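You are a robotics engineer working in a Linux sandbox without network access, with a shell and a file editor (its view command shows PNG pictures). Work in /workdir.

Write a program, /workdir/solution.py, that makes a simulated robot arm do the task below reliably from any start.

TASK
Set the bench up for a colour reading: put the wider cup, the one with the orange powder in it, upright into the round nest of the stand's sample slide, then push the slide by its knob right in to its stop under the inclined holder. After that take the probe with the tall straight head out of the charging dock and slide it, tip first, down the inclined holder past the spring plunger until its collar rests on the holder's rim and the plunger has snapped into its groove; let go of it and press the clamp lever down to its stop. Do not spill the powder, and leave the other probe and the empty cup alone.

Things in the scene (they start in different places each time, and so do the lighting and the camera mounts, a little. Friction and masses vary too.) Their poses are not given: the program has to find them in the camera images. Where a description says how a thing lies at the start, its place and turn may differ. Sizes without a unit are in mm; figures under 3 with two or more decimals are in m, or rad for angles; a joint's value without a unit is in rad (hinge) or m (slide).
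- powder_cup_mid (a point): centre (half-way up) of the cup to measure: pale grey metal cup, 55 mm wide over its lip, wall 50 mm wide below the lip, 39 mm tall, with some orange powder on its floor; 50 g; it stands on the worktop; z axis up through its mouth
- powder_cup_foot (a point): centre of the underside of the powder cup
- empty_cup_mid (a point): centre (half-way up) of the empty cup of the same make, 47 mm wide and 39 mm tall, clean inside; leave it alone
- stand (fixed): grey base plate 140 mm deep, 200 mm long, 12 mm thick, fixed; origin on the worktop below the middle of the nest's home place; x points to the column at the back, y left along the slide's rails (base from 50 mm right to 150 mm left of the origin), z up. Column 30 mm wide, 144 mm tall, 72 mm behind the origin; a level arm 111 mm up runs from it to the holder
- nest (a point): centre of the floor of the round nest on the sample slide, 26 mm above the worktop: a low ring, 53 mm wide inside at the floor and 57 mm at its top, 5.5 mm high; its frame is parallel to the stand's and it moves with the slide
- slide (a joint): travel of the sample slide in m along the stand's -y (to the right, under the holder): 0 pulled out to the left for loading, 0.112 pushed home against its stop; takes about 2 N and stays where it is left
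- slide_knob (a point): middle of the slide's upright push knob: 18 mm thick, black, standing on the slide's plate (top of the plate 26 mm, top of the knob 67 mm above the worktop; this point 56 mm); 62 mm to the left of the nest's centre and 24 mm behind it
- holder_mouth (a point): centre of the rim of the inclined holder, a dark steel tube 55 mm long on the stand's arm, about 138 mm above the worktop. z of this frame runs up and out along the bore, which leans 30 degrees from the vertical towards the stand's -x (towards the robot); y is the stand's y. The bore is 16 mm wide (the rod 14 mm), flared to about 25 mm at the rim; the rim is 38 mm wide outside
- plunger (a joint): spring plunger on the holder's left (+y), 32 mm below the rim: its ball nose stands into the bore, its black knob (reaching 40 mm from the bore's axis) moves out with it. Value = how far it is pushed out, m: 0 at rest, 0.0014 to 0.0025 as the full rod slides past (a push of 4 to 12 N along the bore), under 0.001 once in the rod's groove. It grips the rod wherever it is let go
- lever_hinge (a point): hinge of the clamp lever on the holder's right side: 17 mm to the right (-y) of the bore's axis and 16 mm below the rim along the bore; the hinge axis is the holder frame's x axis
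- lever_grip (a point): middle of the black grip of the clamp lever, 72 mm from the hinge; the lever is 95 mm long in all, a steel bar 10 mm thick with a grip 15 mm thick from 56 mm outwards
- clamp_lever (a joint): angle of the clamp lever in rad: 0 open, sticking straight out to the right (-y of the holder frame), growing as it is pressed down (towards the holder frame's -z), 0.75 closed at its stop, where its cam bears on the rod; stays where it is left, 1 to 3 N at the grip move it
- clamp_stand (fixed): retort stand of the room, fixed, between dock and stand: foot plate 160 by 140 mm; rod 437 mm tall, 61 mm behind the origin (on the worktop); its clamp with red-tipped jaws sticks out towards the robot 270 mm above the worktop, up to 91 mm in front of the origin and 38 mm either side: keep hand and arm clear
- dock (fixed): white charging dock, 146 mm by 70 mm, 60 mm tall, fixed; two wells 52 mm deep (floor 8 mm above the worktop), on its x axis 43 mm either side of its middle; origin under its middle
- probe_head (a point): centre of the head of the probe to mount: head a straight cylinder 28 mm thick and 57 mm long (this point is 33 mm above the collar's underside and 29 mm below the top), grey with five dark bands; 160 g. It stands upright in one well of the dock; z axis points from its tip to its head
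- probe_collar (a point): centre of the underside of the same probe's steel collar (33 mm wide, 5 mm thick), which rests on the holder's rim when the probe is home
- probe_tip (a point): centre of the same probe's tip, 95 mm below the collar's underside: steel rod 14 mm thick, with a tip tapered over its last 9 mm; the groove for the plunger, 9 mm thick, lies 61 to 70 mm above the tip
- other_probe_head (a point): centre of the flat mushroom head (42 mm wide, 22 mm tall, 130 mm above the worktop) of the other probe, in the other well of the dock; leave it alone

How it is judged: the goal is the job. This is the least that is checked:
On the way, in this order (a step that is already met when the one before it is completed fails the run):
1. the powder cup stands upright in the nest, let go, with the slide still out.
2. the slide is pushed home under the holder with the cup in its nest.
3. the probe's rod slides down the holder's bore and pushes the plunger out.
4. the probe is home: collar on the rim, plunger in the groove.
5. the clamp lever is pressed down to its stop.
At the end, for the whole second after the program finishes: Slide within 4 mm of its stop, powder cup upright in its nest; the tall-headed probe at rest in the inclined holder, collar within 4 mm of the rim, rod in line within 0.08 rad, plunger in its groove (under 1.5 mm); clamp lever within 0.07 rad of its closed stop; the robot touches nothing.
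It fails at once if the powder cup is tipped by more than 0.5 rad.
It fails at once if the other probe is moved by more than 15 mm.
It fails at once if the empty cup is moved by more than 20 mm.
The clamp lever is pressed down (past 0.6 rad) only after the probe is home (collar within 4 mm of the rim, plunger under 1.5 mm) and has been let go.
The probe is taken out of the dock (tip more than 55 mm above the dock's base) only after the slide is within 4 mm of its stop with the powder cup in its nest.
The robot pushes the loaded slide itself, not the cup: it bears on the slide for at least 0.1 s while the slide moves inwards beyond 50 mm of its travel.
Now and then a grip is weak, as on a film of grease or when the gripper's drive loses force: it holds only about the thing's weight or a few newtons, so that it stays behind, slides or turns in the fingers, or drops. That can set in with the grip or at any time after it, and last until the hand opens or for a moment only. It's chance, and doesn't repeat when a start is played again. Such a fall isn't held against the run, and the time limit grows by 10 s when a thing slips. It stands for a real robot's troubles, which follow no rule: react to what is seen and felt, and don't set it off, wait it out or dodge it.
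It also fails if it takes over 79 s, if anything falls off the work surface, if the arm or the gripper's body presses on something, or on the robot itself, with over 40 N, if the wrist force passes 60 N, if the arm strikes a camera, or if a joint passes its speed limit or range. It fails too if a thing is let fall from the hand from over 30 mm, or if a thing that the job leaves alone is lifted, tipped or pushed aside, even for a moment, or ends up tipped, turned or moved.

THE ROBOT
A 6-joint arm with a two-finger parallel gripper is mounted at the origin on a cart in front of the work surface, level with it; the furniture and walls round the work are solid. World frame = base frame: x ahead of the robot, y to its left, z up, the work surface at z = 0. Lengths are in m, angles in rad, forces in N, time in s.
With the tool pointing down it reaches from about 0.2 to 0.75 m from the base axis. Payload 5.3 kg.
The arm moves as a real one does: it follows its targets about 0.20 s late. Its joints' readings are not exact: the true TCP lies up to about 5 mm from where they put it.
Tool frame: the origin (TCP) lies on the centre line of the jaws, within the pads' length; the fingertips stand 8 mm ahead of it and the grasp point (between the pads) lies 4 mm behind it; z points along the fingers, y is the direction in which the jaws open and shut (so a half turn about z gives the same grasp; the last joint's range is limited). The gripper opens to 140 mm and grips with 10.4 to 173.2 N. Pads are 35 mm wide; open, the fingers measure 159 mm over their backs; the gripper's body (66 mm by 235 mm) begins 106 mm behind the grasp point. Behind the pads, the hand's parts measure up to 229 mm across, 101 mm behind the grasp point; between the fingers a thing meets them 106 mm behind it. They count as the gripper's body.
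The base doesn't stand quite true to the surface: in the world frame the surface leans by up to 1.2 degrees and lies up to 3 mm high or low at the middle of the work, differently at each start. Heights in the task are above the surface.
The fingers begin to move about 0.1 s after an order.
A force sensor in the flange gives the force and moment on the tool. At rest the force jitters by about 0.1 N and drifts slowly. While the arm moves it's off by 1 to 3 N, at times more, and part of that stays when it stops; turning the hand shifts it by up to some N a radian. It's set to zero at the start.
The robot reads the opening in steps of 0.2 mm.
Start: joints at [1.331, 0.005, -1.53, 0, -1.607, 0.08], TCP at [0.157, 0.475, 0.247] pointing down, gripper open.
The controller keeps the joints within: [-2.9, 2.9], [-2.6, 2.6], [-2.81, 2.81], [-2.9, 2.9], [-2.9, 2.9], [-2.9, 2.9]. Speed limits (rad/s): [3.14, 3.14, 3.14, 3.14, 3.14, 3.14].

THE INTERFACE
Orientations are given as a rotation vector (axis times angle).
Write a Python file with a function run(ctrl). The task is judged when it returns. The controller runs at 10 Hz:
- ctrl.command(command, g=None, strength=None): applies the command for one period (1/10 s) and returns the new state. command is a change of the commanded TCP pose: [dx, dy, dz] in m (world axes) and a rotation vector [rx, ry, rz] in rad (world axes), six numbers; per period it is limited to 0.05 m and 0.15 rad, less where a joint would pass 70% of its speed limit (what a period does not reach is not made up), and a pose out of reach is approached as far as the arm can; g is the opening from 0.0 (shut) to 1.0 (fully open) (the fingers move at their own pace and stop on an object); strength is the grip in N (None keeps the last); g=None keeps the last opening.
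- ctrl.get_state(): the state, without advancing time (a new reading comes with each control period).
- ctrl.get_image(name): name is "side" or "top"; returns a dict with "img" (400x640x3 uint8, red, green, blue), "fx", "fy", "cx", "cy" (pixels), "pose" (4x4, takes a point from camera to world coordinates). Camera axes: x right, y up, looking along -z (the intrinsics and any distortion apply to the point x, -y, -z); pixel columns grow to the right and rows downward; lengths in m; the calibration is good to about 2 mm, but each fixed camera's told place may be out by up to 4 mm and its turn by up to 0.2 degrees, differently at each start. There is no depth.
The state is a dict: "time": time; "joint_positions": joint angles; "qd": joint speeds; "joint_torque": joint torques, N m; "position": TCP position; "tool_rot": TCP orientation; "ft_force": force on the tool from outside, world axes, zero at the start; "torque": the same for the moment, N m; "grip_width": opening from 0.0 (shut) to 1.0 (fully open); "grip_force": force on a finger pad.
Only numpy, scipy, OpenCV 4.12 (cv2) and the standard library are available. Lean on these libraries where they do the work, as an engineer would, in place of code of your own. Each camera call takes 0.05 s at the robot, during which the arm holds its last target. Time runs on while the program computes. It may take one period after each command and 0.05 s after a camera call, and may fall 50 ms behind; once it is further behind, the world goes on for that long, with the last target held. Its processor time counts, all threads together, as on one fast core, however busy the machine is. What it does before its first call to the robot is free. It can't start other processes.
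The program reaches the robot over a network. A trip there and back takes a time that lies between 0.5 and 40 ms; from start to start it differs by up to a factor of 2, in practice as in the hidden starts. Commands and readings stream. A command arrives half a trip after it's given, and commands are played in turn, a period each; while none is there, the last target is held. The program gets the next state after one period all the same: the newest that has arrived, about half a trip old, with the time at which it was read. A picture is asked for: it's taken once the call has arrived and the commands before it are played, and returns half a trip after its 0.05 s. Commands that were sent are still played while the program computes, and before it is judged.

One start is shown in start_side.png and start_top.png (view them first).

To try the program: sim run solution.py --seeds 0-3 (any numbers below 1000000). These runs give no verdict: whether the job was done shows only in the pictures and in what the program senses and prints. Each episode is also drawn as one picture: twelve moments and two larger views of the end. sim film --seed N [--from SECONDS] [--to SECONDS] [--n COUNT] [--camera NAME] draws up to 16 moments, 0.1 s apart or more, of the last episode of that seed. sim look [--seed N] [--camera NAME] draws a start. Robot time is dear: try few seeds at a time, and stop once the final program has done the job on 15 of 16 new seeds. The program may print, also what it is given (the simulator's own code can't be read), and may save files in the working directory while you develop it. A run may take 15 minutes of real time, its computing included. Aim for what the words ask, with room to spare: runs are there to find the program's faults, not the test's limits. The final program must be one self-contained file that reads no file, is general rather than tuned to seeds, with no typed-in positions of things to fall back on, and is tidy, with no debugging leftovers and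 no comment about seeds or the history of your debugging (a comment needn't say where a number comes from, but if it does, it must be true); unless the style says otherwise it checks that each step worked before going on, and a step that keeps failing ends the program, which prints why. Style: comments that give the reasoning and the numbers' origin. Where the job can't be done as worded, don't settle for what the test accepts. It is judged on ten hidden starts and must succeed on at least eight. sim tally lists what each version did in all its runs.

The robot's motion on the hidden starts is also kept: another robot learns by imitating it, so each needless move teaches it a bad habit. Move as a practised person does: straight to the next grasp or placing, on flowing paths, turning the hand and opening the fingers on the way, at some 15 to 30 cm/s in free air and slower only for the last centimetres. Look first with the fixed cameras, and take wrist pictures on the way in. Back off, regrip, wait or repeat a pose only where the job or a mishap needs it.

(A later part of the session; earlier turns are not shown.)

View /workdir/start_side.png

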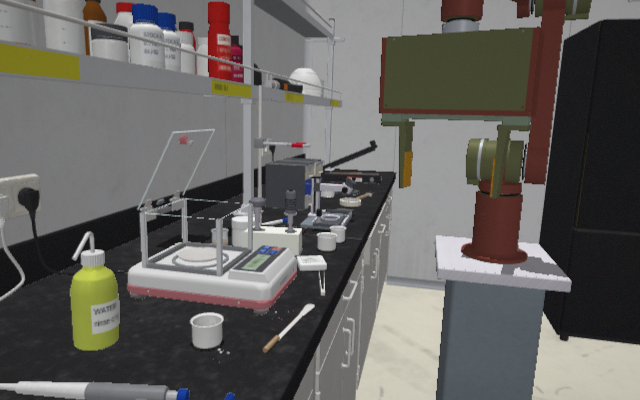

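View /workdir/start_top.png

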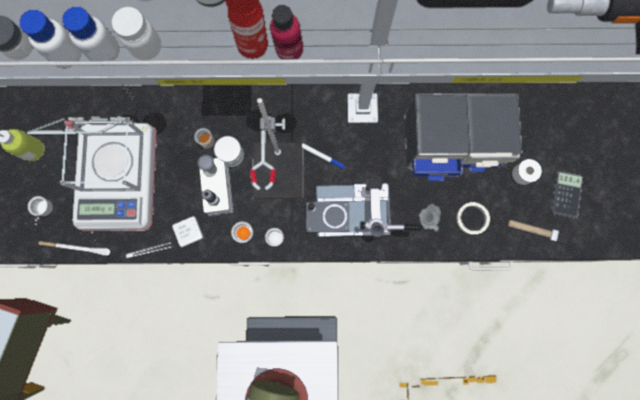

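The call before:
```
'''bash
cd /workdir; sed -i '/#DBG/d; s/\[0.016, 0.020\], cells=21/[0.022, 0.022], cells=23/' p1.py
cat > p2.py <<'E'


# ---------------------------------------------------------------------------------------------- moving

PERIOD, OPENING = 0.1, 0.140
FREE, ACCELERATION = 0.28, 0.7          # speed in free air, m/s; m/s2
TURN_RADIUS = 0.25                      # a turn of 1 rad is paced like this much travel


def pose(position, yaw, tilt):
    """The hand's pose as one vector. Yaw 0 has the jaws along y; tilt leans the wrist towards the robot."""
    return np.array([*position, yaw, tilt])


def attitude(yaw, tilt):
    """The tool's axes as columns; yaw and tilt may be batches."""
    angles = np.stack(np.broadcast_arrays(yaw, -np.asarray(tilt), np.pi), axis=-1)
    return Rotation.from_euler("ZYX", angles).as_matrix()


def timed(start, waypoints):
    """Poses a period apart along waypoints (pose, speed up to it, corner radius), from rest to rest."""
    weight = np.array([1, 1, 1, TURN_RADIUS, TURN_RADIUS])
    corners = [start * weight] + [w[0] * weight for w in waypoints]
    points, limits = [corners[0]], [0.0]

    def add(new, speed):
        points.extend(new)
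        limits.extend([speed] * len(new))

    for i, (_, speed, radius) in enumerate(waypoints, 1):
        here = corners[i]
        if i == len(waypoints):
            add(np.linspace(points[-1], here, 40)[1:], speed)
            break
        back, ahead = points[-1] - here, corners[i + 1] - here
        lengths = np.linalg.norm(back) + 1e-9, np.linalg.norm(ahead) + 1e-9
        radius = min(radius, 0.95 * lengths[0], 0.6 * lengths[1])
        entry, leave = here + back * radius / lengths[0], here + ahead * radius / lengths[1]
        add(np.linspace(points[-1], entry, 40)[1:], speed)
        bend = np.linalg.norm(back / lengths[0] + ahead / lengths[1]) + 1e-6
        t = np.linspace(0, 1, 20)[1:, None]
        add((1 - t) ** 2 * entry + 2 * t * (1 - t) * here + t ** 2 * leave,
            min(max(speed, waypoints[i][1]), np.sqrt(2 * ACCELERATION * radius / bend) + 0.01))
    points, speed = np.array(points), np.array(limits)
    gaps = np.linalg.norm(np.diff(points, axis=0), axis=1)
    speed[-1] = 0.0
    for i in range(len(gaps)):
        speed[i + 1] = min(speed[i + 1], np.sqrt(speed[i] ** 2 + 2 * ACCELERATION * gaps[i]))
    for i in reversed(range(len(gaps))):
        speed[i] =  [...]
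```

```text
seed 1: ran (36.71 s, 0.17 s of it while the program computed)
  peaks (forces smoothed over 0.04 s; joint_speed as a share of its limit): {'wrist_N': 48.98, 'joint_speed': 0.39}
  printed:
seed 1 drawn, picture: /workdir/pics/film_24_1.png
1 run
 2.52  356.9  131.0  157.2 |  25.4 -46.6 -12.9 |  -6.4   0.1  -0.3 | -0.23  0.75 -0.02 |  87.9  0.0 go<run<wrap 
 2.62  368.3  111.5  152.1 |  25.3 -46.6 -12.8 |  -6.4   0.1  -0.4 | -0.19  0.78 -0.01 |  87.9  0.0 go<run<wrap 
 2.73  379.7   92.0  147.0 |  24.0 -44.7 -12.3 |  -6.5  -1.7  -1.0 | -0.17  0.84 -0.03 |  87.9  0.0 go<run<wrap 
 2.83  390.7   73.1  142.3 |  22.0 -39.4 -13.6 |  -7.0  -0.8  -1.2 | -0.17  0.88 -0.03 |  87.9  0.0 go<run<wrap 
 2.92  401.4   56.1  138.9 |  20.9 -30.9 -23.0 |  -8.1  -0.8  -0.3 | -0.15  0.90 -0.07 |  87.9  0.0 go<run<wrap 
 3.02  411.5   42.3  132.5 |  17.4 -19.2 -29.4 |  -7.1  -1.5  -0.5 | -0.16  0.90 -0.06 |  87.9  0.0 go<run<wrap 
 3.12  420.4   33.1  122.5 |  12.7 -10.0 -28.6 |  -7.3  -1.1  -0.8 | -0.10  0.95 -0.07 |  87.9  0.0 go<run<wrap 
 3.23  427.1   28.3  111.8 |   9.6  -5.2 -26.0 |  -6.7  -0.2  -2.2 | -0.06  0.97 -0.06 |  87.9  0.0 go<run<wrap 
 3.33  432.3   26.2  102.1 |   5.8  -3.1 -19.4 |  -7.8   0.2  -1.9 | -0.03  0.98 -0.05 |  87.9  0.0 go<run<wrap 
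 3.42  435.8   25.1   94.0 |   2.3  -2.0 -11.3 |  -6.7   0.5  -1.9 |  0.00  0.97 -0.03 |  87.9  0.0 wait<run<wrap 
 3.52  437.4   24.3   88.6 |   0.7  -1.2  -5.8 |  -7.8   0.2  -2.0 | -0.01  0.99 -0.04 |  87.9  0.0 wait<run<wrap 
 3.62  438.0   23.9   85.8 |   0.1  -0.8  -3.0 |  -7.3  -0.0  -2.0 | -0.00  0.99 -0.04 |  87.9  0.0 wait<run<wrap 
 3.73  438.2   23.7   84.4 |  -0.1  -0.6  -1.7 |  -7.3   0.3  -1.8 |  0.02  0.98 -0.02 |  87.9  0.0 wait<run<wrap 
 3.83  438.2   23.6   83.8 |  -0.2  -0.4  -1.1 |  -7.6   0.4  -1.9 |  0.01  0.98 -0.03 |  87.9  0.0 wait<run<wrap PIC
 4.09  438.2   23.4   83.2 |   1.1  -0.3  -3.3 |  -7.9   0.6  -1.4 |  0.02  0.99 -0.03 |  87.9  0.0 go<run<wrap 
 4.19  438.7   23.4   82.4 |   4.0  -0.3 -10.1 |  -8.3   0.0  -0.8 |  0.01  0.98 -0.05 |  87.9  0.0 go<run<wrap 
 4.29  440.3   23.4   79.3 |   6.2  -0.3 -15.4 |  -8.0   0.3  -0.5 |  0.01  0.97 -0.03 |  87.9  0.0 go<run<wrap 
 4.39  442.9   23.4   73.3 |   7.4  -0.3 -17.9 |  -8.2  -0.1  -0.4 |  0.02  0.99 -0.03 |  87.9  0.0 go<run<wrap 
 4.49  446.2   23.4   65.7 |   7.9  -0.3 -18.8 |  -7.7   0.5  -0.9 |  0.02  0.97 -0.04 |  87.9  0.0 go<run<wrap 
 4.59  449.7   23.4   57.5 |   8.2  -0.2 -19.2 |  -7.8  -0.3  -1.0 |  0.01  0.97 -0.03 |  87.9  0.0 go<run<wrap 
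 4.69  453.4   23.3   49.2 |   7.9  -0.2 -18.5 |  -7.3  -0.6  -1.7 |  0.02  0.97 -0.02 |  87.9  0.0 go<run<wrap 
 4.79  457.0   23.3   41.0 |   5.5  -0.2 -13.1 |  -7.7  -0.0  -1.3 |  0.01  0.96 -0.03 |  87.9  0.0 go<run<wrap 
 4.89  459.8   23.3   34.5 |   2.8  -0.2  -6.5 |  -7.3   0.0  -2.0 | -0.01  0.97 -0.04 |  87.9  0.0 wait<run<wrap 
 4.99  461.3   23.3   30.8 |   1.2  -0.1  -2.8 |  -7.8  -0.5  -1.6 |  0.02  0.99 -0.03 |  87.9  0.0 wait<run<wrap 
 5.09  462.2   23.3   29.3 |   0.4  -0.2  -1.4 |  -7.9   0.0  -1.2 |  0.01  0.97 -0.04 |  87.9  0.0 wait<run<wrap PIC
 5.37  462.7   23.4   28.6 |  -0.2  -0.3  -0.7 |  -7.6   0.3  -0.8 | -0.01  0.96 -0.04 |  87.9  0.0 wait<run<wrap 
 5.47  462.7   23.4   28.6 |  -0.2  -0.3  -0.6 |  -7.9   0.3  -1.0 |  0.01  0.97 -0.03 |  77.8  0.0 wait<run<wrap 
 5.57  462.7   23.4   28.5 |  -0.2  -0.3  -0.6 |  -7.6   0.9  -0.6 |  0.05  0.98  0.00 |  52.5 20.5 wait<run<wrap 
 5.67  462.7   23.4   28.5 |  -0.2  -0.3  -0.6 |  -8.1   0.4  -0.3 |  0.08  0.91 -0.02 |  52.3 20.0 wait<run<wrap 
 5.77  462.7   23.4   28.5 |  -0.2  -0.3  -0.6 |  -8.2   0.7  -0.1 |  0.09  0.89  0.00 |  52.3 20.0 wait<run<wrap 
 5.87  462.7   23.4   28.5 |  -0.2  -0.3  -0.6 |  -7.5   0.8   0.4 |  0.12  0.88 -0.00 |  52.3 20.0 wait<run<wrap 
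 5.97  462.7   23.4   28.5 |  -0.2  -0.3  -0.6 |  -8.2   0.8   0.5 |  0.11  0.85  0.00 |  52.3 20.0 wait<run<wrap 
 6.07  462.7   23.4   28.5 |  -0.2  -0.3  -0.6 |  -8.0   0.7   0.5 |  0.11  0.84  0.02 |  52.3 20.0 wait<run<wrap PIC
 6.34  462.7   23.4   28.5 |  -0.2  -0.3   3.0 |  -8.2   0.9   1.1 |  0.11  0.82  0.02 |  52.3 20.0 go<run<wrap 
 6.44  462.7   23.4   28.5 |  -0.2  -0.3  13.4 |  -8.0   0.8   1.0 |  0.14  0.80  0.01 |  52.3 20.0 go<run<wrap 
 6.54  461.0   22.7   28.8 |   1.5   0.4  30.4 |  -7.9   0.6  -4.2 |  0.01  1.15 -0.04 |  52.3 20.0 go<run<wrap 
 6.64  459.6   21.2   37.3 |   2.9   2.0  41.9 |  -8.3  -0.2  -3.7 | -0.00  1.14 -0.03 |  52.3 20.0 go<run<wrap 
 6.74  461.2   20.5   53.2 |   1.1   0.2  44.3 |  -7.4  -0.9  -2.1 |  0.01  1.02 -0.05 |  52.3 20.0 go<run<wrap 
 6.84  461.9   19.9   70.7 |  -0.4 -11.4  39.6 |  -7.8   1.7  -3.7 |  0.13  1.01  0.02 |  52.3 20.0 go<run<wrap 
 6.94  462.2   15.4   87.4 |  -2.0 -24.7  25.8 |  -7.7   2.2  -1.1 |  0.16  0.97  0.03 |  52.3 20.0 go<run<wrap 
 7.04  461.7    5.1   99.4 |  -2.9 -34.2  13.9 |  -7.0   1.9  -1.3 |  0.15  0.96  0.01 |  52.3 20.0 go<run<wrap 
 7.14  460.3   -9.9  105.4 |  -2.9 -39.1   8.0 |  -7.6   1.8  -1.2 |  0.09  0.99  0.01 |  52.3 20.0 go<run<wrap 
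 7.24  458.6  -27.6  107.8 |  -2.6 -41.2   5.8 |  -7.7   0.3  -2.6 |  0.05  1.00 -0.02 |  52.3 20.0 go<run<wrap 
 7.34  457.1  -46.6  109.7 |  -2.6 -42.1   4.0 |  -8.2   0.5  -2.4 |  0.05  1.03 -0.02 |  52.3 20.0 go<run<wrap 
 7.44  456.2  -66.1  112.1 |  -3.1 -42.5   1.7 |  -7.8   0.9  -1.1 |  0.03  1.01 -0.02 |  52.3 20.0 go<run<wrap 
 7.54  454.7  -85.8  112.9 |  -3.0 -42.7   1.0 |  -8.3   0.4  -1.8 |  0.04  1.03 -0.02 |  52.3 20.0 go<run<wrap 
 7.64  453.1 -105.6  113.2 |  -2.8 -42.8   0.8 |  -8.2   0.1  -1.7 |  0.03  1.03 -0.02 |  52.3 20.0 go<run<wrap 
 7.74  451.5 -125.3  113.4 |  -2.7 -42.9   0.8 |  -7.8  -0.3  -0.5 |  0.04  1.03 -0.03 |  52.3 20.0 go<run<wrap 
 7.84  449.9 -145.1  113.6 |  -2.5 -43.0   0.8 |  -8.2   1.5  -1.5 |  0.05  1.03 -0.02 |  52.3 20.0 go<run<wrap 
 7.94  448.4 -164.9  113.7 |  -2.3 -43.2   0.7 |  -6.9   0.2  -0.9 |  0.04  1.03 -0.03 |  52.3 20.0 go<run<wrap 
 8.04  446.8 -184.7  113.9 |  -2.2 -43.3   0.7 |  -8.4   0.6  -2.4 |  0.03  1.02 -0.03 |  52.3 20.0 go<run<wrap 
 8.14  445.2 -204.4  114.0 |  -1.9 -41.3   0.5 |  -7.3   0.6  -1.5 |  0.01  1.02 -0.04 |  52.3 20.0 go<run<wrap 
 8.24  443.8 -223.6  114.1 |  -1.4 -35.4  -5.6 |  -8.2   0.4  -2.0 | -0.01  1.00 -0.05 |  52.3 20.0 go<run<wrap 
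 8.34  442.4 -240.9  112.6 |  -0.3 -22.0 -17.0 |  -7.0  -1.8  -1.0 | -0.14  0.92 -0.11 |  52.3 20.0 go<run<wrap 
 8.44  439.2 -251.1  105.9 |   2.9 -11.8 -20.3 |  -8.5  -0.0  -1.6 | -0.01  1.07 -0.05 |  52.3 20.0 go<run<wrap 
 8.54  439.5 -257.8   98.0 |   2.6  -5.1 -21.7 |  -8.5   0.2  -2.8 | -0.03  1.11 -0.06 |  52.3 20.0 go<run<wrap 
 8.64  443.0 -262.6   92.0 |  -0.9  -0.3 -19.2 |  -7.3  -0.8  -0.9 | -0.07  0.90 -0.08 |  52.3 20.0 go<run<wrap 
 8.74  443.3 -263.3   83.7 |  -1.2   0.4 -10.9 |  -7.3  -0.4  -2.7 |  0.01  1.04 -0.04 |  52.3 20.0 wait<run<wrap 
 8.84  442.8 -263.0   78.0 |  -0.7   0.1  -5.2 |  -7.5  -0.4  -2.0 |  0.03  1.05 -0.03 |  52.3 20.0 wait<run<wrap 
 8.94  442.6 -262.9   75.4 |  -0.5  -0.0  -2.6 |  -8.0  -0.2  -2.0 |  0.02  1.05 -0.04 |  52.3 20.0 wait<run<wrap 
 9.04  442.5 -262.9   74.3 |  -0.4  -0.1  -1.5 |  -7.6  -0.1  -2.0 |  0.03  1.01 -0.04 |  52.3 20.0 wait<run<wrap 
 9.14  442.4 -262.8   73.8 |  -0.3  -0.1  -1.0 |  -7.4   0.1  -1.6 |  0.03  1.02 -0.03 |  52.3 20.0 wait<run<wrap PIC
 9.42  442.3 -262.7   73.4 |  -0.2  -0.2  -1.8 |  -7.5   0.1  -1.5 |  0.03  1.01 -0.05 |  52.3 20.0 feel<run<wrap 
 9.52  442.3 -262.8   73.0 |  -0.2  -0.2  -2.6 |  -7.6   0.0  -1.3 |  0.02  1.01 -0.04 |  52.3 20.0 feel<run<wrap 
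 9.62  442.3 -262.7   72.2 |  -0.2  -0.2  -3.0 |  -7.6   0.3  -1.3 |  0.02  1.01 -0.02 |  52.3 20.0 feel<run<wrap 
 9.72  442.3 -262.7   71.1 |  -0.1  -0.2  -3.1 |  -7.3   0.0  -1.3 |  0.02  1.01 -0.03 |  52.3 20.0 feel<run<wrap 
 9.82  442.2 -262.7   69.9 |  -0.1  -0.2  -3.1 |  -7.6   0.1  -1.3 |  0.03  1.02 -0.02 |  52.3 20.0 feel<run<wrap 
 9.92  442.2 -262.7   68.7 |  -0.1  -0.2  -3.1 |  -8.0  -0.1  -1.7 |  0.02  1.03 -0.03 |  52.3 20.0 feel<run<wrap 
10.02  442.2 -262.7   67.5 |  -0.1  -0.2  -3.1 |  -7.7   0.2  -2.0 |  0.04  1.03 -0.04 |  52.3 20.0 feel<run<wrap 
10.12  442.2 -262.7   66.4 |  -0.1  -0.2  -3.2 |  -7.6  -0.2  -1.7 |  0.01  1.03 -0.04 |  52.3 20.0 feel<run<wrap 
10.22  442.3 -262.7   65.2 |  -0.1  -0.2  -3.2 |  -7.1  -0.2  -1.8 |  0.03  1.02 -0.04 |  52.3 20.0 feel<run<wrap 
10.32  442.3 -262.7   64.0 |  -0.1  -0.2  -3.2 |  -7.3  -0.3  -1.5 |  0.02  1.02 -0.03 |  52.3 20.0 feel<run<wrap 
10.42  442.3 -262.7   62.8 |  -0.1  -0.2  -3.2 |  -7.4   0.2  -1.7 |  0.01  1.01 -0.03 |  52.3 20.0 feel<run<wrap 
10.52  442.3 -262.7   61.6 |  -0.1  -0.2  -3.2 |  -7.3  -0.2  -1.3 |  0.03  1.02 -0.01 |  52.3 20.0 feel<run<wrap 
10.62  442.3 -262.7   60.4 |  -0.1  -0.2  -3.2 |  -7.0   0.3  -1.8 |  0.03  1.02 -0.02 |  52.3 20.0 feel<run<wrap 
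10.72  442.3 -262.7   59.2 |  -0.1  -0.2  -3.2 |  -7.7  -0.1  -1.6 |  0.01  1.03 -0.03 |  52.3 20.0 feel<run<wrap 
10.82  442.3 -262.7   58.0 |  -0.1  -0.2  -3.2 |  -7.5   0.3  -1.6 |  0.03  1.01 -0.04 |  52.3 20.0 feel<run<wrap 
10.92  442.3 -262.7   56.8 |  -0.1  -0.2  -3.2 |  -7.2   0.2  -1.7 |  0.03  1.01 -0.04 |  52.3 20.0 feel<run<wrap 
11.02  442.4 -262.8   55.7 |  -0.3  -0.2  -3.3 |  -7.2   0.3   0.4 |  0.11  0.76 -0.03 |  52.3 20.0 feel<run<wrap 
11.12  442.9 -263.1   55.2 |  -0.8   0.1  -4.0 |  -9.1   1.0   7.4 |  0.39  0.45  0.09 |  52.3 20.0 feel<run<wrap 
11.22  443.7 -263.5   55.1 |  -1.6   0.6  -3.9 |  -9.9   1.6  13.0 |  0.55  0.06  0.11 |  52.3 20.0 wait<feel<run 
11.32  444.3 -263.9   55.0 |  -2.1   1.0  -3.8 | -10.3   1.5  15.1 |  0.56 -0.09  0.11 |  52.3 20.0 wait<feel<run 
11.42  444.5 -264.1   55.0 |  -2.4   1.2  -3.8 | -10.5   1.3  15.6 |  0.58 -0.15  0.09 |  52.3 20.0 wait<feel<run 
11.52  444.6 -264.2   55.0 |  -2.5   1.3  -3.8 | -10.8   1.1  16.5 |  0.55 -0.10  0.10 |  52.3 20.0 wait<feel<run 
11.62  444.6 -264.3   55.0 |  -2.5   1.3  -3.8 | -10.9   1.4  16.1 |  0.58 -0.14  0.10 |  52.3 20.0 wait<feel<run 
11.72  444.6 -264.3   55.0 |  -2.5   1.4  -3.8 | -10.8   1.1  16.3 |  0.56 -0.13  0.11 |  52.3 20.0 wait<feel<run PIC
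11.98  444.7 -264.3   55.0 |  -2.5   1.4  -3.8 | -10.7   1.2  16.1 |  0.57 -0.12  0.11 |  52.3 20.0 wait<run<wrap 
12.08  443.5 -263.4   53.2 |  -1.4   0.5  -2.0 |  -7.6   0.1  -2.4 |  0.06  1.04 -0.03 |  62.5  0.0 wait<run<wrap 
12.18  442.7 -262.8   51.8 |  -0.6  -0.2  -0.6 |  -7.5  -0.0  -1.6 |  0.03  1.01 -0.04 |  73.5  0.0 wait<run<wrap 
12.28  442.5 -262.6   51.6 |  -0.4  -0.3  -0.4 |  -7.3  -0.0  -1.3 |  0.02  0.99 -0.04 |  74.9  0.0 wait<run<wrap 
12.38  442.5 -262.6   51.5 |  -0.4  -0.3  -0.3 |  -7.4  -0.2  -1.4 |  0.01  0.97 -0.03 |  74.9  0.0 wait<run<wrap 
12.48  442.5 -262.6   51.5 |  -0.4  -0.3   3.0 |  -7.6  -0.2  -1.1 |  0.02  0.98 -0.04 |  75.1  0.0 go<run<wrap 
12.58  442.5 -262.6   51.5 |  -0.4  -0.3  12.7 |  -7.4   0.0  -1.5 |  0.01  0.98 -0.04 |  75.1  0.0 go<run<wrap 
12.68  441.1 -260.8   51.2 |   1.0  -2.1  29.1 |  -8.0  -0.2  -3.4 |  0.03  1.13 -0.04 |  75.1  0.0 go<run<wrap 
12.78  440.1 -259.0   58.7 |   2.0  -3.9  40.6 |  -8.2   0.2  -3.6 |  0.07  1.10 -0.02 |  75.1  0.0 go<run<wrap 
12.88  441.0 -260.8   74.6 |   1.2  -0.7  39.3 |  -6.9  -0.4  -2.0 | -0.01  0.97 -0.05 |  75.1  0.0 go<run<wrap 
12.98  441.7 -261.7   91.3 |   1.4  10.5  30.6 |  -6.7  -1.2  -1.1 |  0.01  0.90 -0.05 |  75.1  0.0 go<run<wrap 
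13.08  441.5 -259.8  105.2 |   2.7  22.8  15.2 |  -8.1  -0.5  -1.1 | -0.11  0.96 -0.10 |  75.1  0.0 go<run<wrap 
13.18  442.6 -252.2  114.6 |   3.1  33.2   2.7 |  -8.7  -0.0  -2.1 | -0.02  1.14 -0.06 |  75.1  0.0 go<run<wrap 
13.28  446.8 -241.0  121.6 |   0.4  40.5  -7.4 |  -6.3  -1.0   0.3 | -0.13  0.82 -0.11 |  75.1  0.0 go<run<wrap 
13.38  448.0 -223.9  121.0 |   0.7  41.9 -10.0 |  -7.5  -0.3  -1.6 | -0.04  0.94 -0.06 |  75.1  0.0 go<run<wrap 
13.48  447.8 -204.7  118.0 |   2.2  38.2  -9.6 |  -8.0  -1.3  -1.4 | -0.02  0.99 -0.04 |  75.1  0.0 go<run<wrap 
13.58  448.2 -186.5  114.8 |   2.5  29.3  -8.0 |  -8.3  -0.4  -1.8 |  0.02  0.97 -0.01 |  75.1  0.0 go<run<wrap 
13.68  449.3 -172.0  112.5 |   1.7  18.0  -6.2 |  -6.7  -0.1  -2.0 |  0.05  0.98  0.01 |  75.1  0.0 go<run<wrap 
13.78  450.4 -162.4  110.5 |   0.6   8.4  -4.3 |  -7.1  -0.2  -1.7 |  0.02  0.96  0.01 |  75.1  0.0 wait<run<wrap 
13.88  450.8 -157.3  108.8 |   0.2   3.3  -2.6 |  -6.9  -0.5  -1.7 | -0.01  0.98 -0.01 |  64.9  0.0 wait<run<wrap 
13.98  451.0 -155.1  107.8 |   0.1   1.1  -1.5 |  -7.1  -0.3  -1.3 | -0.03  1.00 -0.03 |  37.7  0.0 wait<run<wrap PIC
14.26  451.0 -153.9  106.8 |  -0.0  -0.4  -3.9 |  -7.2  -1.0  -1.1 | -0.05  0.96 -0.03 |   0.4  0.0 go<run<wrap 
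14.36  451.2 -154.1  106.2 |  -0.1  -1.1 -12.4 |  -7.6  -0.5  -0.7 | -0.05  0.98 -0.03 |   0.4  0.0 go<run<wrap 
14.46  451.8 -155.0  104.0 |  -0.5  -1.3 -20.0 |  -7.5   0.4  -0.5 | -0.03  0.92 -0.02 |   0.4  0.0 go<run<wrap 
14.56  451.9 -156.0   97.7 |  -0.6  -1.1 -23.4 |  -7.2   0.3  -0.9 | -0.09  0.95 -0.02 |   0.4  0.0 go<run<wrap 
14.66  452.0 -155.9   88.3 |  -0.6  -2.3 -23.8 |  -6.8  -0.3  -1.0 | -0.05  0.97 -0.03 |   0.4  0.0 go<run<wrap 
14.76  452.1 -156.2   78.1 |  -0.2  -6.5 -21.0 |  -6.9   0.4  -1.6 | -0.03  0.97 -0.02 |   0.4  0.0 go<run<wrap 
14.86  451.9 -158.0   68.5 |   0.5 -11.2 -12.2 |  -7.3   0.1  -1.4 | -0.03  1.03 -0.00 |   0.4  0.0 go<run<wrap 
14.96  449.8 -159.2   58.5 |   3.2 -15.6  -2.1 |  -8.9   0.3  -4.0 |  0.04  1.24  0.03 |   0.4  0.0 go<run<wrap 
15.06  452.2 -165.3   55.6 |   1.3 -15.1   0.8 |  -6.1   0.1  -2.1 | -0.12  0.84 -0.04 |   0.4  0.0 go<run<wrap 
15.16  453.6 -172.7   56.0 |   0.4 -13.4   0.4 |  -7.2  -0.1  -1.5 | -0.09  0.86 -0.03 |   0.4  0.0 go<run<wrap 
15.26  454.1 -178.6   56.3 |   0.5 -13.1   0.1 |  -6.9   0.5  -1.8 | -0.06  0.83 -0.03 |   0.4  0.0 go<run<wrap 
15.36  454.6 -184.4   56.7 |   0.6 -13.0  -0.2 |  -6.5  -0.5  -1.1 |  0.02  0.77  0.00 |   0.4  0.3 go<run<wrap 
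15.46  454.9 -189.5   56.7 |   0.7 -13.5  -0.2 |  -7.1   1.9  -1.1 |  0.44  0.77  0.13 |   0.4  1.0 go<run<wrap 
15.56  455.4 -195.1   56.7 |   0.8 -13.5  -0.2 |  -7.0   1.7  -1.5 |  0.43  0.71  0.12 |   0.4  0.9 go<run<wrap 
15.66  455.8 -201.0   56.8 |   0.9 -13.2  -0.3 |  -7.0   2.5  -2.0 |  0.45  0.68  0.11 |   0.4  0.9 go<run<wrap 
15.76  456.2 -206.8   56.9 |   1.0 -13.1  -0.3 |  -6.8   2.8  -2.6 |  0.46  0.67  0.11 |   0.4  0.9 go<run<wrap 
15.86  456.7 -212.5   56.9 |   1.1 -13.0  -0.4 |  -7.7   2.0  -1.8 |  0.47  0.69  0.10 |   0.4  0.9 go<run<wrap 
15.96  457.2 -218.2   57.0 |   1.2 -13.0  -0.4 |  -7.5   1.9  -1.1 |  0.47  0.72  0.08 |   0.4  1.0 go<run<wrap 
16.06  457.6 -223.8   57.0 |   1.2 -12.9  -0.4 |  -7.7   1.2  -2.1 |  0.47  0.78  0.05 |   0.4  1.0 go<run<wrap 
16.16  458.2 -229.5   57.1 |   1.2 -12.9  -0.4 |  -8.1   2.5  -1.3 |  0.46  0.80  0.05 |   0.4  1.0 go<run<wrap 
16.26  458.7 -235.1   57.1 |   1.2 -12.9  -0.4 |  -8.1   2.3  -1.0 |  0.46  0.83  0.03 |   0.4  1.0 go<run<wrap 
16.36  459.2 -240.8   57.2 |   1.2 -12.9  -0.4 |  -8.6   2.0  -0.9 |  0.45  0.83  0.02 |   0.4  1.0 go<run<wrap 
16.46  459.9 -246.4   57.2 |   1.1 -12.9  -0.5 |  -8.2   2.0  -1.0 |  0.46  0.76  0.01 |   0.4  1.0 go<run<wrap 
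< truncated lines 136-183 >
21.53  421.4 -108.6  222.5 |  -1.4  42.2   7.5 |  -7.5   0.1   0.6 | -0.01  0.05 -0.03 |  60.0  0.0 go<run<wrap 
21.63  422.5  -91.4  227.1 |  -2.5  42.4   5.0 |  -6.2  -0.4   0.1 |  0.01  0.05 -0.05 |  60.0  0.0 go<run<wrap 
21.73  423.5  -74.0  230.7 |  -3.5  42.5   3.5 |  -6.6  -0.9   1.5 |  0.01  0.05 -0.05 |  60.0  0.0 go<run<wrap 
21.83  423.7  -56.5  233.1 |  -3.7  42.4   3.2 |  -6.8   0.2   0.8 |  0.01  0.05 -0.04 |  60.0  0.0 go<run<wrap 
21.93  423.6  -38.9  235.0 |  -3.6  42.2   3.4 |  -6.6   0.6  -0.4 |  0.01  0.03 -0.05 |  60.0  0.0 go<run<wrap 
22.03  422.9  -21.3  236.2 |  -2.9  42.1   4.3 |  -7.1   0.9  -0.4 |  0.02  0.05 -0.05 |  60.0  0.0 go<run<wrap 
22.13  421.6   -3.9  236.6 |  -1.6  42.2   6.0 |  -6.7   1.1  -0.5 |  0.02  0.04 -0.06 |  60.0  0.0 go<run<wrap 
22.23  420.5   13.4  237.6 |  -0.5  42.3   7.1 |  -6.6   0.9  -0.6 |  0.01  0.04 -0.06 |  60.0  0.0 go<run<wrap 
22.33  420.5   30.8  240.7 |  -0.5  42.3   6.1 |  -7.5   1.0   0.4 |  0.01  0.03 -0.07 |  60.0  0.0 go<run<wrap 
22.43  420.7   48.2  244.4 |  -0.7  39.7   4.2 |  -7.2   1.0   0.4 |  0.02  0.06 -0.06 |  60.0  0.0 go<run<wrap 
22.53  420.8   64.9  246.9 |  -0.8  31.2   2.6 |  -7.9   2.1  -0.0 |  0.09  0.06 -0.06 |  60.0  0.0 go<run<wrap 
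22.63  420.7   78.6  248.7 |  -0.7  21.4   1.3 |  -8.1   1.7   0.4 |  0.12  0.05 -0.09 |  60.0  0.0 go<run<wrap 
22.73  420.6   88.2  249.9 |   1.5  13.9  -0.9 |  -7.9   1.4  -0.1 |  0.10  0.09 -0.07 |  60.0  0.0 go<run<wrap 
22.83  421.1   94.4  250.3 |   7.5  13.9  -4.3 |  -8.1   1.8   0.5 |  0.03  0.09 -0.08 |  60.0  0.0 go<run<wrap 
22.93  422.7   99.7  249.3 |  16.9  19.1  -8.3 |  -8.1   1.6   0.8 | -0.04  0.10 -0.08 |  60.0  0.0 go<run<wrap 
23.03  426.8  106.3  246.6 |  25.6  24.8 -11.5 |  -9.6   1.0   0.1 | -0.08  0.23 -0.09 |  60.0  0.0 go<run<wrap 
23.13  437.2  116.3  242.2 |  25.1  24.3 -16.8 |  -8.6   1.7  -0.3 |  0.02  0.02 -0.08 |  60.0  0.0 go<run<wrap 
23.23  448.0  126.8  235.8 |  18.8  18.1 -25.0 |  -7.5   2.0   1.2 |  0.06  0.01 -0.07 |  60.0  0.0 go<run<wrap 
23.33  457.1  135.6  226.1 |   9.9   9.6 -25.9 |  -8.2   2.9   0.7 |  0.08 -0.05 -0.09 |  60.0  0.0 go<run<wrap 
23.43  465.0  141.9  217.3 |   2.1   3.3 -25.8 |  -6.8   3.3   1.3 |  0.11 -0.12 -0.07 |  60.0  0.0 go<run<wrap 
23.53  468.0  144.6  207.3 |  -0.9   0.6 -19.0 |  -7.4   2.2  -0.3 |  0.05  0.00 -0.05 |  60.0  0.0 go<run<wrap 
23.63  468.1  145.2  198.3 |  -1.0  -0.0 -10.0 |  -8.3   1.7  -0.7 |  0.01  0.04 -0.07 |  60.0  0.0 wait<run<wrap 
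23.73  467.8  145.3  193.1 |  -0.7  -0.1  -4.8 |  -8.2   1.9  -0.6 |  0.02  0.05 -0.08 |  60.0  0.0 wait<run<wrap 
23.83  467.7  145.3  190.8 |  -0.6  -0.1  -2.5 |  -7.6   1.5   0.3 | -0.00  0.06 -0.08 |  60.0  0.0 wait<run<wrap 
23.93  467.6  145.3  189.8 |  -0.5  -0.1  -1.5 |  -7.8   1.9  -0.0 |  0.00  0.06 -0.07 |  60.0  0.0 wait<run<wrap PIC
24.20  467.4  145.3  189.0 |  -0.3  -0.1  -3.7 |  -7.9   2.0   0.7 | -0.00  0.05 -0.07 |  60.0  0.0 go<run<wrap 
24.30  467.4  145.3  188.1 |  -0.3  -0.1 -11.2 |  -7.6   1.8   1.4 |  0.01  0.05 -0.07 |  60.0  0.0 go<run<wrap 
24.40  467.5  145.3  184.5 |  -0.4  -0.1 -16.9 |  -7.7   2.0   0.7 |  0.02  0.05 -0.07 |  60.0  0.0 go<run<wrap 
24.50  467.4  145.3  177.8 |  -0.4  -0.1 -19.5 |  -7.0   2.0   0.5 |  0.00  0.04 -0.07 |  60.0  0.0 go<run<wrap 
24.60  467.4  145.3  169.6 |  -0.3  -0.1 -20.5 |  -8.2   1.9   0.3 | -0.00  0.05 -0.08 |  60.0  0.0 go<run<wrap 
24.70  467.3  145.3  160.6 |  -0.2  -0.1 -20.9 |  -7.9   2.8   0.4 | -0.01  0.06 -0.08 |  60.0  0.0 go<run<wrap 
24.80  467.3  145.3  151.5 |  -0.2  -0.1 -20.2 |  -7.7   2.3  -0.1 |  0.01  0.04 -0.09 |  60.0  0.0 go<run<wrap 
24.90  467.3  145.3  142.6 |  -0.2  -0.1 -14.3 |  -7.5   2.2  -0.7 |  0.02  0.04 -0.07 |  60.0  0.0 go<run<wrap 
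25.00  467.2  145.2  135.5 |  -0.1  -0.0  -7.1 |  -7.4   1.7  -0.4 |  0.00  0.04 -0.06 |  60.0  0.0 wait<run<wrap 
25.10  467.2  145.2  131.5 |  -0.1  -0.0  -3.2 |  -7.4   2.0  -0.0 |  0.00  0.05 -0.07 |  60.0  0.0 wait<run<wrap 
25.20  467.3  145.3  129.9 |  -0.2  -0.1  -1.6 |  -7.7   2.1   0.4 |  0.01  0.05 -0.07 |  60.0  0.0 wait<run<wrap 
25.30  467.4  145.3  129.3 |  -0.3  -0.1  -1.0 |  -7.8   2.2   0.6 | -0.01  0.04 -0.07 |  60.0  0.0 wait<run<wrap 
25.40  467.4  145.3  129.1 |  -0.3  -0.1  -0.8 |  -7.8   2.2   0.7 |  0.00  0.05 -0.07 |  60.0  0.0 wait<run<wrap 
25.50  467.4  145.3  129.0 |  -0.3  -0.1  -0.7 |  -7.9   1.9   0.4 |  0.01  0.03 -0.07 |  49.8  0.0 wait<run<wrap 
25.60  467.3  145.1  128.9 |  -0.2   0.1  -0.6 |  -9.7  -5.0   3.1 | -1.96  0.72 -0.07 |  28.6 12.1 wait<run<wrap 
25.70  467.3  145.2  128.9 |  -0.2   0.0  -0.6 |  -9.8  -3.2   2.7 | -1.70  0.77 -0.07 |  28.6 12.1 wait<run<wrap 
25.80  467.3  145.2  128.9 |  -0.2   0.1  -0.6 |  -9.8  -3.4   2.7 | -1.71  0.75 -0.09 |  28.6 12.1 wait<run<wrap 
25.90  467.3  145.2  128.9 |  -0.2   0.1  -0.6 |  -9.9  -3.3   2.9 | -1.73  0.75 -0.08 |  28.6 12.1 wait<run<wrap 
26.00  467.3  145.2  128.9 |  -0.2   0.1  -0.6 |  -9.8  -3.3   2.7 | -1.73  0.74 -0.07 |  28.6 12.1 wait<run<wrap 
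26.10  467.3  145.2  128.9 |  -0.2   0.1  -0.6 | -10.0  -3.4   2.6 | -1.71  0.75 -0.09 |  28.6 12.1 wait<run<wrap PIC
26.38  467.2  145.0  128.8 |  -0.1   0.2  -0.5 | -11.1  -7.3   7.2 | -3.10  1.34 -0.10 |  27.9 39.9 wait<run<wrap 
26.48  467.2  145.0  128.8 |  -0.1   0.2  -0.5 | -11.5  -6.6   7.5 | -3.07  1.39 -0.11 |  27.9 39.9 wait<run<wrap 
26.57  467.2  145.0  128.8 |  -0.1   0.2  -0.5 | -11.6  -7.1   7.4 | -3.08  1.37 -0.09 |  27.9 39.9 wait<run<wrap 
26.68  467.2  145.0  128.8 |  -0.1   0.2  -0.5 | -11.5  -7.0   7.5 | -3.07  1.39 -0.09 |  27.9 39.9 wait<run<wrap 
26.77  467.2  145.0  128.8 |  -0.1   0.2  -0.5 | -11.7  -7.0   7.2 | -3.06  1.39 -0.10 |  27.9 39.9 wait<run<wrap 
26.88  467.2  145.0  128.8 |  -0.1   0.2   3.0 | -11.7  -6.9   7.6 | -3.07  1.39 -0.09 |  27.9 39.9 go<run<wrap 
26.98  467.2  145.0  128.8 |  -0.1   0.2  10.7 | -11.6  -7.0   7.3 | -3.08  1.39 -0.09 |  27.9 39.9 go<run<wrap 
27.07  466.4  144.8  128.9 |   0.7   0.4  18.5 |  -8.7  -2.8  -1.4 | -1.72  0.48 -0.09 |  27.7 39.4 go<run<wrap 
27.18  465.8  144.6  132.3 |   1.3   0.6  23.0 |  -7.5   0.1  -3.0 | -0.66 -0.10 -0.07 |  27.7 39.2 go<run<wrap 
27.27  466.0  144.7  139.6 |   1.1   0.5  23.6 |  -6.8   1.2  -2.9 | -0.37 -0.18 -0.06 |  27.7 39.1 go<run<wrap 
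27.38  466.6  145.0  149.1 |   0.5   0.3  22.0 |  -7.9   1.4  -2.0 | -0.27 -0.03 -0.06 |  27.7 39.1 go<run<wrap 
27.48  467.0  145.2  158.9 |   0.0   0.1  20.2 |  -8.1   1.3  -2.1 | -0.22  0.05 -0.07 |  27.7 39.1 go<run<wrap 
27.57  467.3  145.3  168.2 |  -0.2  -0.1  22.9 |  -7.7   1.9  -2.0 | -0.12  0.08 -0.08 |  27.7 39.1 go<run<wrap 
27.68  467.5  145.3  178.1 |  -0.4  -0.1  31.3 |  -7.3   1.4  -2.3 |  0.01  0.06 -0.08 |  27.7 39.1 go<run<wrap 
27.77  467.5  145.3  191.0 |  -0.4  -0.1  38.2 |  -8.4   1.9  -2.6 |  0.00  0.05 -0.07 |  27.7 39.1 go<run<wrap 
27.88  467.7  145.4  207.4 |  -1.1  -0.6  41.5 |  -8.3   1.8  -3.2 |  0.02  0.06 -0.08 |  27.7 39.1 go<run<wrap 
27.98  467.8  145.5  225.7 |  -5.0  -4.4  41.4 |  -7.7   1.8  -2.1 |  0.02  0.03 -0.07 |  27.7 39.1 go<run<wrap 
28.07  466.3  145.0  244.3 | -12.0 -12.0  35.0 |  -6.4   2.6  -1.4 |  0.07 -0.02 -0.08 |  27.7 39.1 go<run<wrap 
28.18  461.6  142.9  260.7 | -17.8 -20.0  23.3 |  -7.3   3.6  -1.1 |  0.20  0.00 -0.08 |  27.7 39.1 go<run<wrap 
28.27  456.5  136.1  275.8 | -24.3 -26.9  11.0 |  -6.5   1.4   0.1 |  0.14 -0.05 -0.06 |  27.7 39.1 go<run<wrap 
28.38  447.9  126.7  285.5 | -26.4 -35.6   3.3 |  -6.7   1.8  -1.1 |  0.12  0.07 -0.06 |  27.7 39.1 go<run<wrap 
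28.48  435.0  114.3  290.4 | -21.4 -44.3  -0.7 |  -6.7   2.9  -0.7 |  0.23  0.26 -0.04 |  27.7 39.1 go<run<wrap 
28.57  423.2   97.4  293.2 | -15.1 -50.3  -3.5 |  -8.1   1.8  -1.0 |  0.17  0.38 -0.04 |  27.7 39.1 go<run<wrap 
28.68  415.3   77.7  294.8 | -12.5 -53.8  -5.2 |  -8.2   1.7  -1.7 |  0.15  0.40 -0.04 |  27.7 39.1 go<run<wrap 
28.77  409.0   56.1  295.3 | -11.4 -55.3  -5.8 |  -7.4   1.6  -0.9 |  0.11  0.44 -0.04 |  27.7 39.1 go<run<wrap 
28.88  403.4   33.5  295.3 | -11.1 -55.8  -6.0 |  -7.4   1.9  -1.1 |  0.17  0.49 -0.05 |  27.7 39.1 go<run<wrap 
28.98  398.4    9.4  295.4 | -11.3 -54.8  -6.2 |  -7.5   2.2  -1.8 |  0.16  0.53 -0.05 |  27.7 39.1 go<run<wrap 
29.07  393.5  -16.2  295.8 | -11.6 -52.3  -6.7 |  -7.2   0.0  -2.2 |  0.04  0.58 -0.05 |  27.7 39.1 go<run<wrap 
29.18  388.2  -39.3  295.5 | -11.5 -52.3  -6.6 |  -8.5   1.2  -2.0 |  0.15  0.65 -0.04 |  27.7 39.1 go<run<wrap 
29.27  382.9  -62.2  295.2 | -11.4 -52.6  -6.4 |  -8.3   1.2  -2.3 |  0.13  0.69 -0.04 |  27.7 39.1 go<run<wrap 
29.38  377.6  -85.1  294.9 | -11.3 -52.8  -6.2 |  -7.8   2.4  -2.0 |  0.11  0.75 -0.04 |  27.7 39.1 go<run<wrap 
29.48  372.2 -107.8  294.6 | -11.2 -53.1  -6.0 |  -8.1   1.3  -2.8 |  0.11  0.80 -0.04 |  27.7 39.1 go<run<wrap 
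29.57  367.0 -130.5  294.3 | -11.1 -53.6  -5.8 |  -6.8   0.9  -3.0 |  0.11  0.87 -0.05 |  27.7 39.1 go<run<wrap 
29.68  361.7 -153.2  294.1 | -11.1 -54.0  -5.8 |  -6.6   1.0  -4.1 |  0.10  0.92 -0.03 |  27.7 39.1 go<run<wrap 
29.77  355.7 -175.3  294.0 | -10.3 -55.0  -5.8 |  -9.0   1.1  -1.4 |  0.07  0.94 -0.03 |  27.7 39.1 go<run<wrap 
29.88  349.3 -196.9  291.3 |  -9.1 -56.6  -3.3 |  -8.0   1.3  -3.1 |  0.10  1.07 -0.03 |  27.7 39.1 go<run<wrap 
29.98  344.2 -219.1  290.9 |  -9.3 -57.4  -2.9 |  -7.4   1.1  -3.3 |  0.06  1.07 -0.04 |  27.7 39.1 go<run<wrap 
30.07  339.7 -242.0  291.0 | -10.0 -57.7  -3.2 |  -6.6   0.5  -2.5 |  0.06  1.12 -0.02 |  27.7 39.1 go<run<wrap 
30.18  335.8 -265.9  291.5 | -11.3 -56.9  -3.8 |  -8.2   1.2  -3.2 |  0.04  1.17 -0.01 |  27.7 39.1 go<run<wrap 
30.27  332.1 -290.6  292.1 | -12.5 -54.0  -4.5 |  -6.9  -0.6  -3.0 | -0.08  1.16 -0.08 |  27.7 39.1 go<run<wrap 
30.38  327.1 -313.3  292.2 | -11.3 -48.1  -4.7 |  -6.7  -0.1  -2.9 | -0.06  1.28 -0.04 |  27.7 39.1 go<run<wrap 
30.48  322.4 -334.3  292.1 |  -7.0 -39.3  -8.8 |  -6.9  -0.8  -2.6 | -0.13  1.33 -0.06 |  27.7 39.1 go<run<wrap 
30.57  319.0 -351.8  290.8 |   1.7 -25.1 -18.4 |  -7.1  -1.6  -2.7 | -0.19  1.38 -0.10 |  27.7 39.1 go<run<wrap 
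30.68  318.0 -362.2  285.9 |   7.4 -14.3 -21.5 |  -7.8  -1.9  -2.3 | -0.31  1.37 -0.14 |  27.7 39.1 go<run<wrap 
30.77  320.4 -368.0  279.1 |   6.7  -8.4 -17.7 |  -9.2  -0.6  -4.0 | -0.13  1.47 -0.03 |  27.7 39.1 go<run<wrap 
30.88  324.6 -373.9  274.5 |   2.4  -2.5 -13.1 |  -7.2  -1.1  -3.0 | -0.18  1.28 -0.08 |  27.7 39.1 wait<run<wrap 
30.98  326.1 -375.7  269.0 |   1.0  -0.7  -7.6 |  -6.9  -0.8  -3.9 | -0.11  1.41 -0.04 |  27.7 39.1 wait<run<wrap 
31.07  326.6 -376.2  265.6 |   0.5  -0.2  -4.1 |  -7.1  -0.4  -3.7 | -0.10  1.42 -0.03 |  27.7 39.1 wait<run<wrap 
31.18  326.9 -376.2  263.7 |   0.2  -0.1  -2.3 |  -7.5  -0.1  -3.3 | -0.11  1.38 -0.03 |  27.7 39.1 wait<run<wrap 
31.27  327.0 -376.2  262.8 |   0.1  -0.2  -1.4 |  -7.3  -0.9  -2.8 | -0.09  1.39 -0.03 |  27.7 39.1 wait<run<wrap PIC
31.55  327.1 -376.2  262.0 |   0.7  -0.1  -1.9 |  -7.4  -0.7  -2.8 | -0.10  1.38 -0.04 |  27.7 39.1 feel<run<wrap 
31.65  327.2 -376.4  261.6 |   1.4   0.1  -2.8 |  -7.8  -0.3  -2.7 | -0.10  1.38 -0.04 |  27.7 39.1 feel<run<wrap 
31.75  327.2 -376.7  260.7 |   2.0   0.5  -3.2 |  -7.6  -0.5  -3.0 | -0.08  1.39 -0.02 |  27.7 39.1 feel<run<wrap 
31.85  327.3 -377.1  259.5 |   2.7   1.0  -3.3 |  -8.3  -0.3  -2.8 | -0.11  1.42 -0.05 |  27.7 39.1 feel<run<wrap 
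31.95  328.1 -377.0  258.3 |   2.7   1.0  -3.3 |  -7.8  -0.1  -3.1 | -0.10  1.39 -0.03 |  27.7 39.1 feel<run<wrap 
32.05  329.1 -376.7  257.0 |   2.4   0.7  -3.4 |  -7.6  -0.4  -3.2 | -0.10  1.37 -0.03 |  27.7 39.1 feel<run<wrap 
32.15  330.2 -376.3  255.7 |   2.0   0.4  -3.4 |  -7.8  -0.6  -3.2 | -0.09  1.39 -0.03 |  27.7 39.1 feel<run<wrap 
32.25  331.3 -376.0  254.4 |   1.7   0.1  -3.4 |  -8.0  -0.7  -3.1 | -0.10  1.38 -0.02 |  27.7 39.1 feel<run<wrap 
32.35  332.2 -375.8  253.1 |   1.5  -0.0  -3.4 |  -7.9  -0.3  -2.9 | -0.09  1.37 -0.02 |  27.7 39.1 feel<run<wrap 
32.45  333.1 -375.6  251.9 |   1.4  -0.1  -3.4 |  -7.8  -0.2  -3.1 | -0.10  1.39 -0.05 |  27.7 39.1 feel<run<wrap 
32.55  333.9 -375.5  250.6 |   1.4  -0.2  -3.4 |  -8.0  -0.5  -3.0 | -0.10  1.38 -0.03 |  27.7 39.1 feel<run<wrap 
32.65  334.7 -375.4  249.3 |   1.4  -0.2  -3.4 |  -7.6  -0.7  -3.2 | -0.11  1.39 -0.03 |  27.7 39.1 feel<run<wrap 
32.75  335.4 -375.4  248.0 |   1.3  -0.2  -3.5 |  -8.1  -0.8  -2.7 | -0.10  1.37 -0.03 |  27.7 39.1 feel<run<wrap 
32.85  336.2 -375.3  246.7 |   1.4  -0.2  -3.5 |  -7.7  -0.5  -2.9 | -0.09  1.40 -0.03 |  27.7 39.1 feel<run<wrap 
32.95  336.9 -375.3  245.4 |   1.4  -0.2  -3.5 |  -7.9  -0.2  -2.6 | -0.10  1.38 -0.03 |  27.7 39.1 feel<run<wrap 
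33.05  337.6 -375.2  244.1 |   1.4  -0.2  -3.5 |  -7.7  -0.5  -2.6 | -0.09  1.39 -0.02 |  27.7 39.1 feel<run<wrap 
33.15  338.4 -375.1  242.8 |   1.4  -0.2  -3.5 |  -7.9  -0.4  -2.9 | -0.09  1.39 -0.02 |  27.7 39.1 feel<run<wrap 
33.25  339.1 -375.1  241.5 |   1.4  -0.2  -3.5 |  -7.6  -0.6  -2.6 | -0.10  1.38 -0.04 |  27.7 39.1 feel<run<wrap 
33.35  339.9 -375.0  240.2 |   1.4  -0.2  -3.5 |  -7.8  -0.5  -3.2 | -0.10  1.39 -0.03 |  27.7 39.1 feel<run<wrap 
33.45  340.6 -374.9  238.9 |   1.4  -0.2  -3.5 |  -7.2  -0.4  -3.1 | -0.11  1.39 -0.04 |  27.7 39.1 feel<run<wrap 
33.55  341.4 -374.9  237.6 |   1.4  -0.2  -3.5 |  -7.8   0.1  -3.1 | -0.10  1.38 -0.03 |  27.7 39.1 feel<run<wrap 
33.65  342.1 -374.8  236.3 |   1.4  -0.2  -3.5 |  -7.7  -0.3  -2.9 | -0.10  1.39 -0.03 |  27.7 39.1 feel<run<wrap 
33.75  342.8 -374.8  235.0 |   1.4  -0.1  -3.5 |  -7.7  -0.3  -3.4 | -0.10  1.39 -0.04 |  27.7 39.1 feel<run<wrap 
33.85  343.6 -374.7  233.7 |   1.4  -0.1  -3.4 |  -7.1  -0.5  -3.1 | -0.10  1.38 -0.02 |  27.7 39.1 feel<run<wrap 
33.95  344.3 -374.6  232.4 |   1.4  -0.1  -3.4 |  -7.7  -0.8  -3.1 | -0.08  1.39 -0.03 |  27.7 39.1 feel<run<wrap 
34.05  345.0 -374.5  231.0 |   1.5  -0.2  -3.4 |  -8.2  -0.4  -2.9 |  0.04  1.53  0.06 |  27.5 39.1 feel<run<wrap 
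34.15  345.7 -374.4  229.7 |   1.5  -0.3  -3.4 |  -8.1   0.0  -3.1 |  0.03  1.54  0.07 |  27.5 39.1 feel<run<wrap 
34.25  346.4 -374.1  228.4 |   1.6  -0.4  -3.4 |  -9.3   0.8  -1.7 |  0.40  1.67  0.27 |  27.5 39.0 feel<run<wrap 
34.35  347.1 -374.0  226.9 |   1.6  -0.6  -3.2 |  -8.3   0.6  -3.1 |  0.44  1.69  0.29 |  27.5 39.0 feel<run<wrap 
34.45  347.9 -373.9  225.6 |   1.6  -0.5  -3.2 |  -8.7   1.6  -2.9 |  0.54  1.73  0.36 |  27.5 39.0 feel<run<wrap 
34.55  348.6 -373.9  224.4 |   0.8  -0.5  -1.9 |  -8.7   1.8  -2.9 |  0.61  1.74  0.38 |  27.5 39.0 wait<feel<run 
34.65  349.1 -373.9  223.5 |   0.3  -0.5  -1.0 |  -8.7   1.8  -2.4 |  0.66  1.75  0.44 |  27.5 39.0 wait<feel<run 
34.75  349.4 -373.9  223.1 |   0.1  -0.5  -0.6 |  -8.9   2.1  -2.9 |  0.72  1.77  0.45 |  27.5 38.9 wait<feel<run 
34.85  349.5 -374.0  222.9 |  -0.0  -0.5  -0.5 |  -8.9   2.3  -2.8 |  0.80  1.80  0.50 |  27.5 38.9 wait<feel<run 
34.95  349.5 -374.0  222.9 |  -0.1  -0.4  -0.5 |  -9.0   2.1  -2.8 |  0.84  1.81  0.55 |  27.5 38.9 wait<feel<run 
35.05  349.5 -374.0  222.9 |  -0.1  -0.4  -0.4 |  -9.2   2.5  -2.9 |  0.89  1.81  0.56 |  27.5 38.9 wait<feel<run PIC
```

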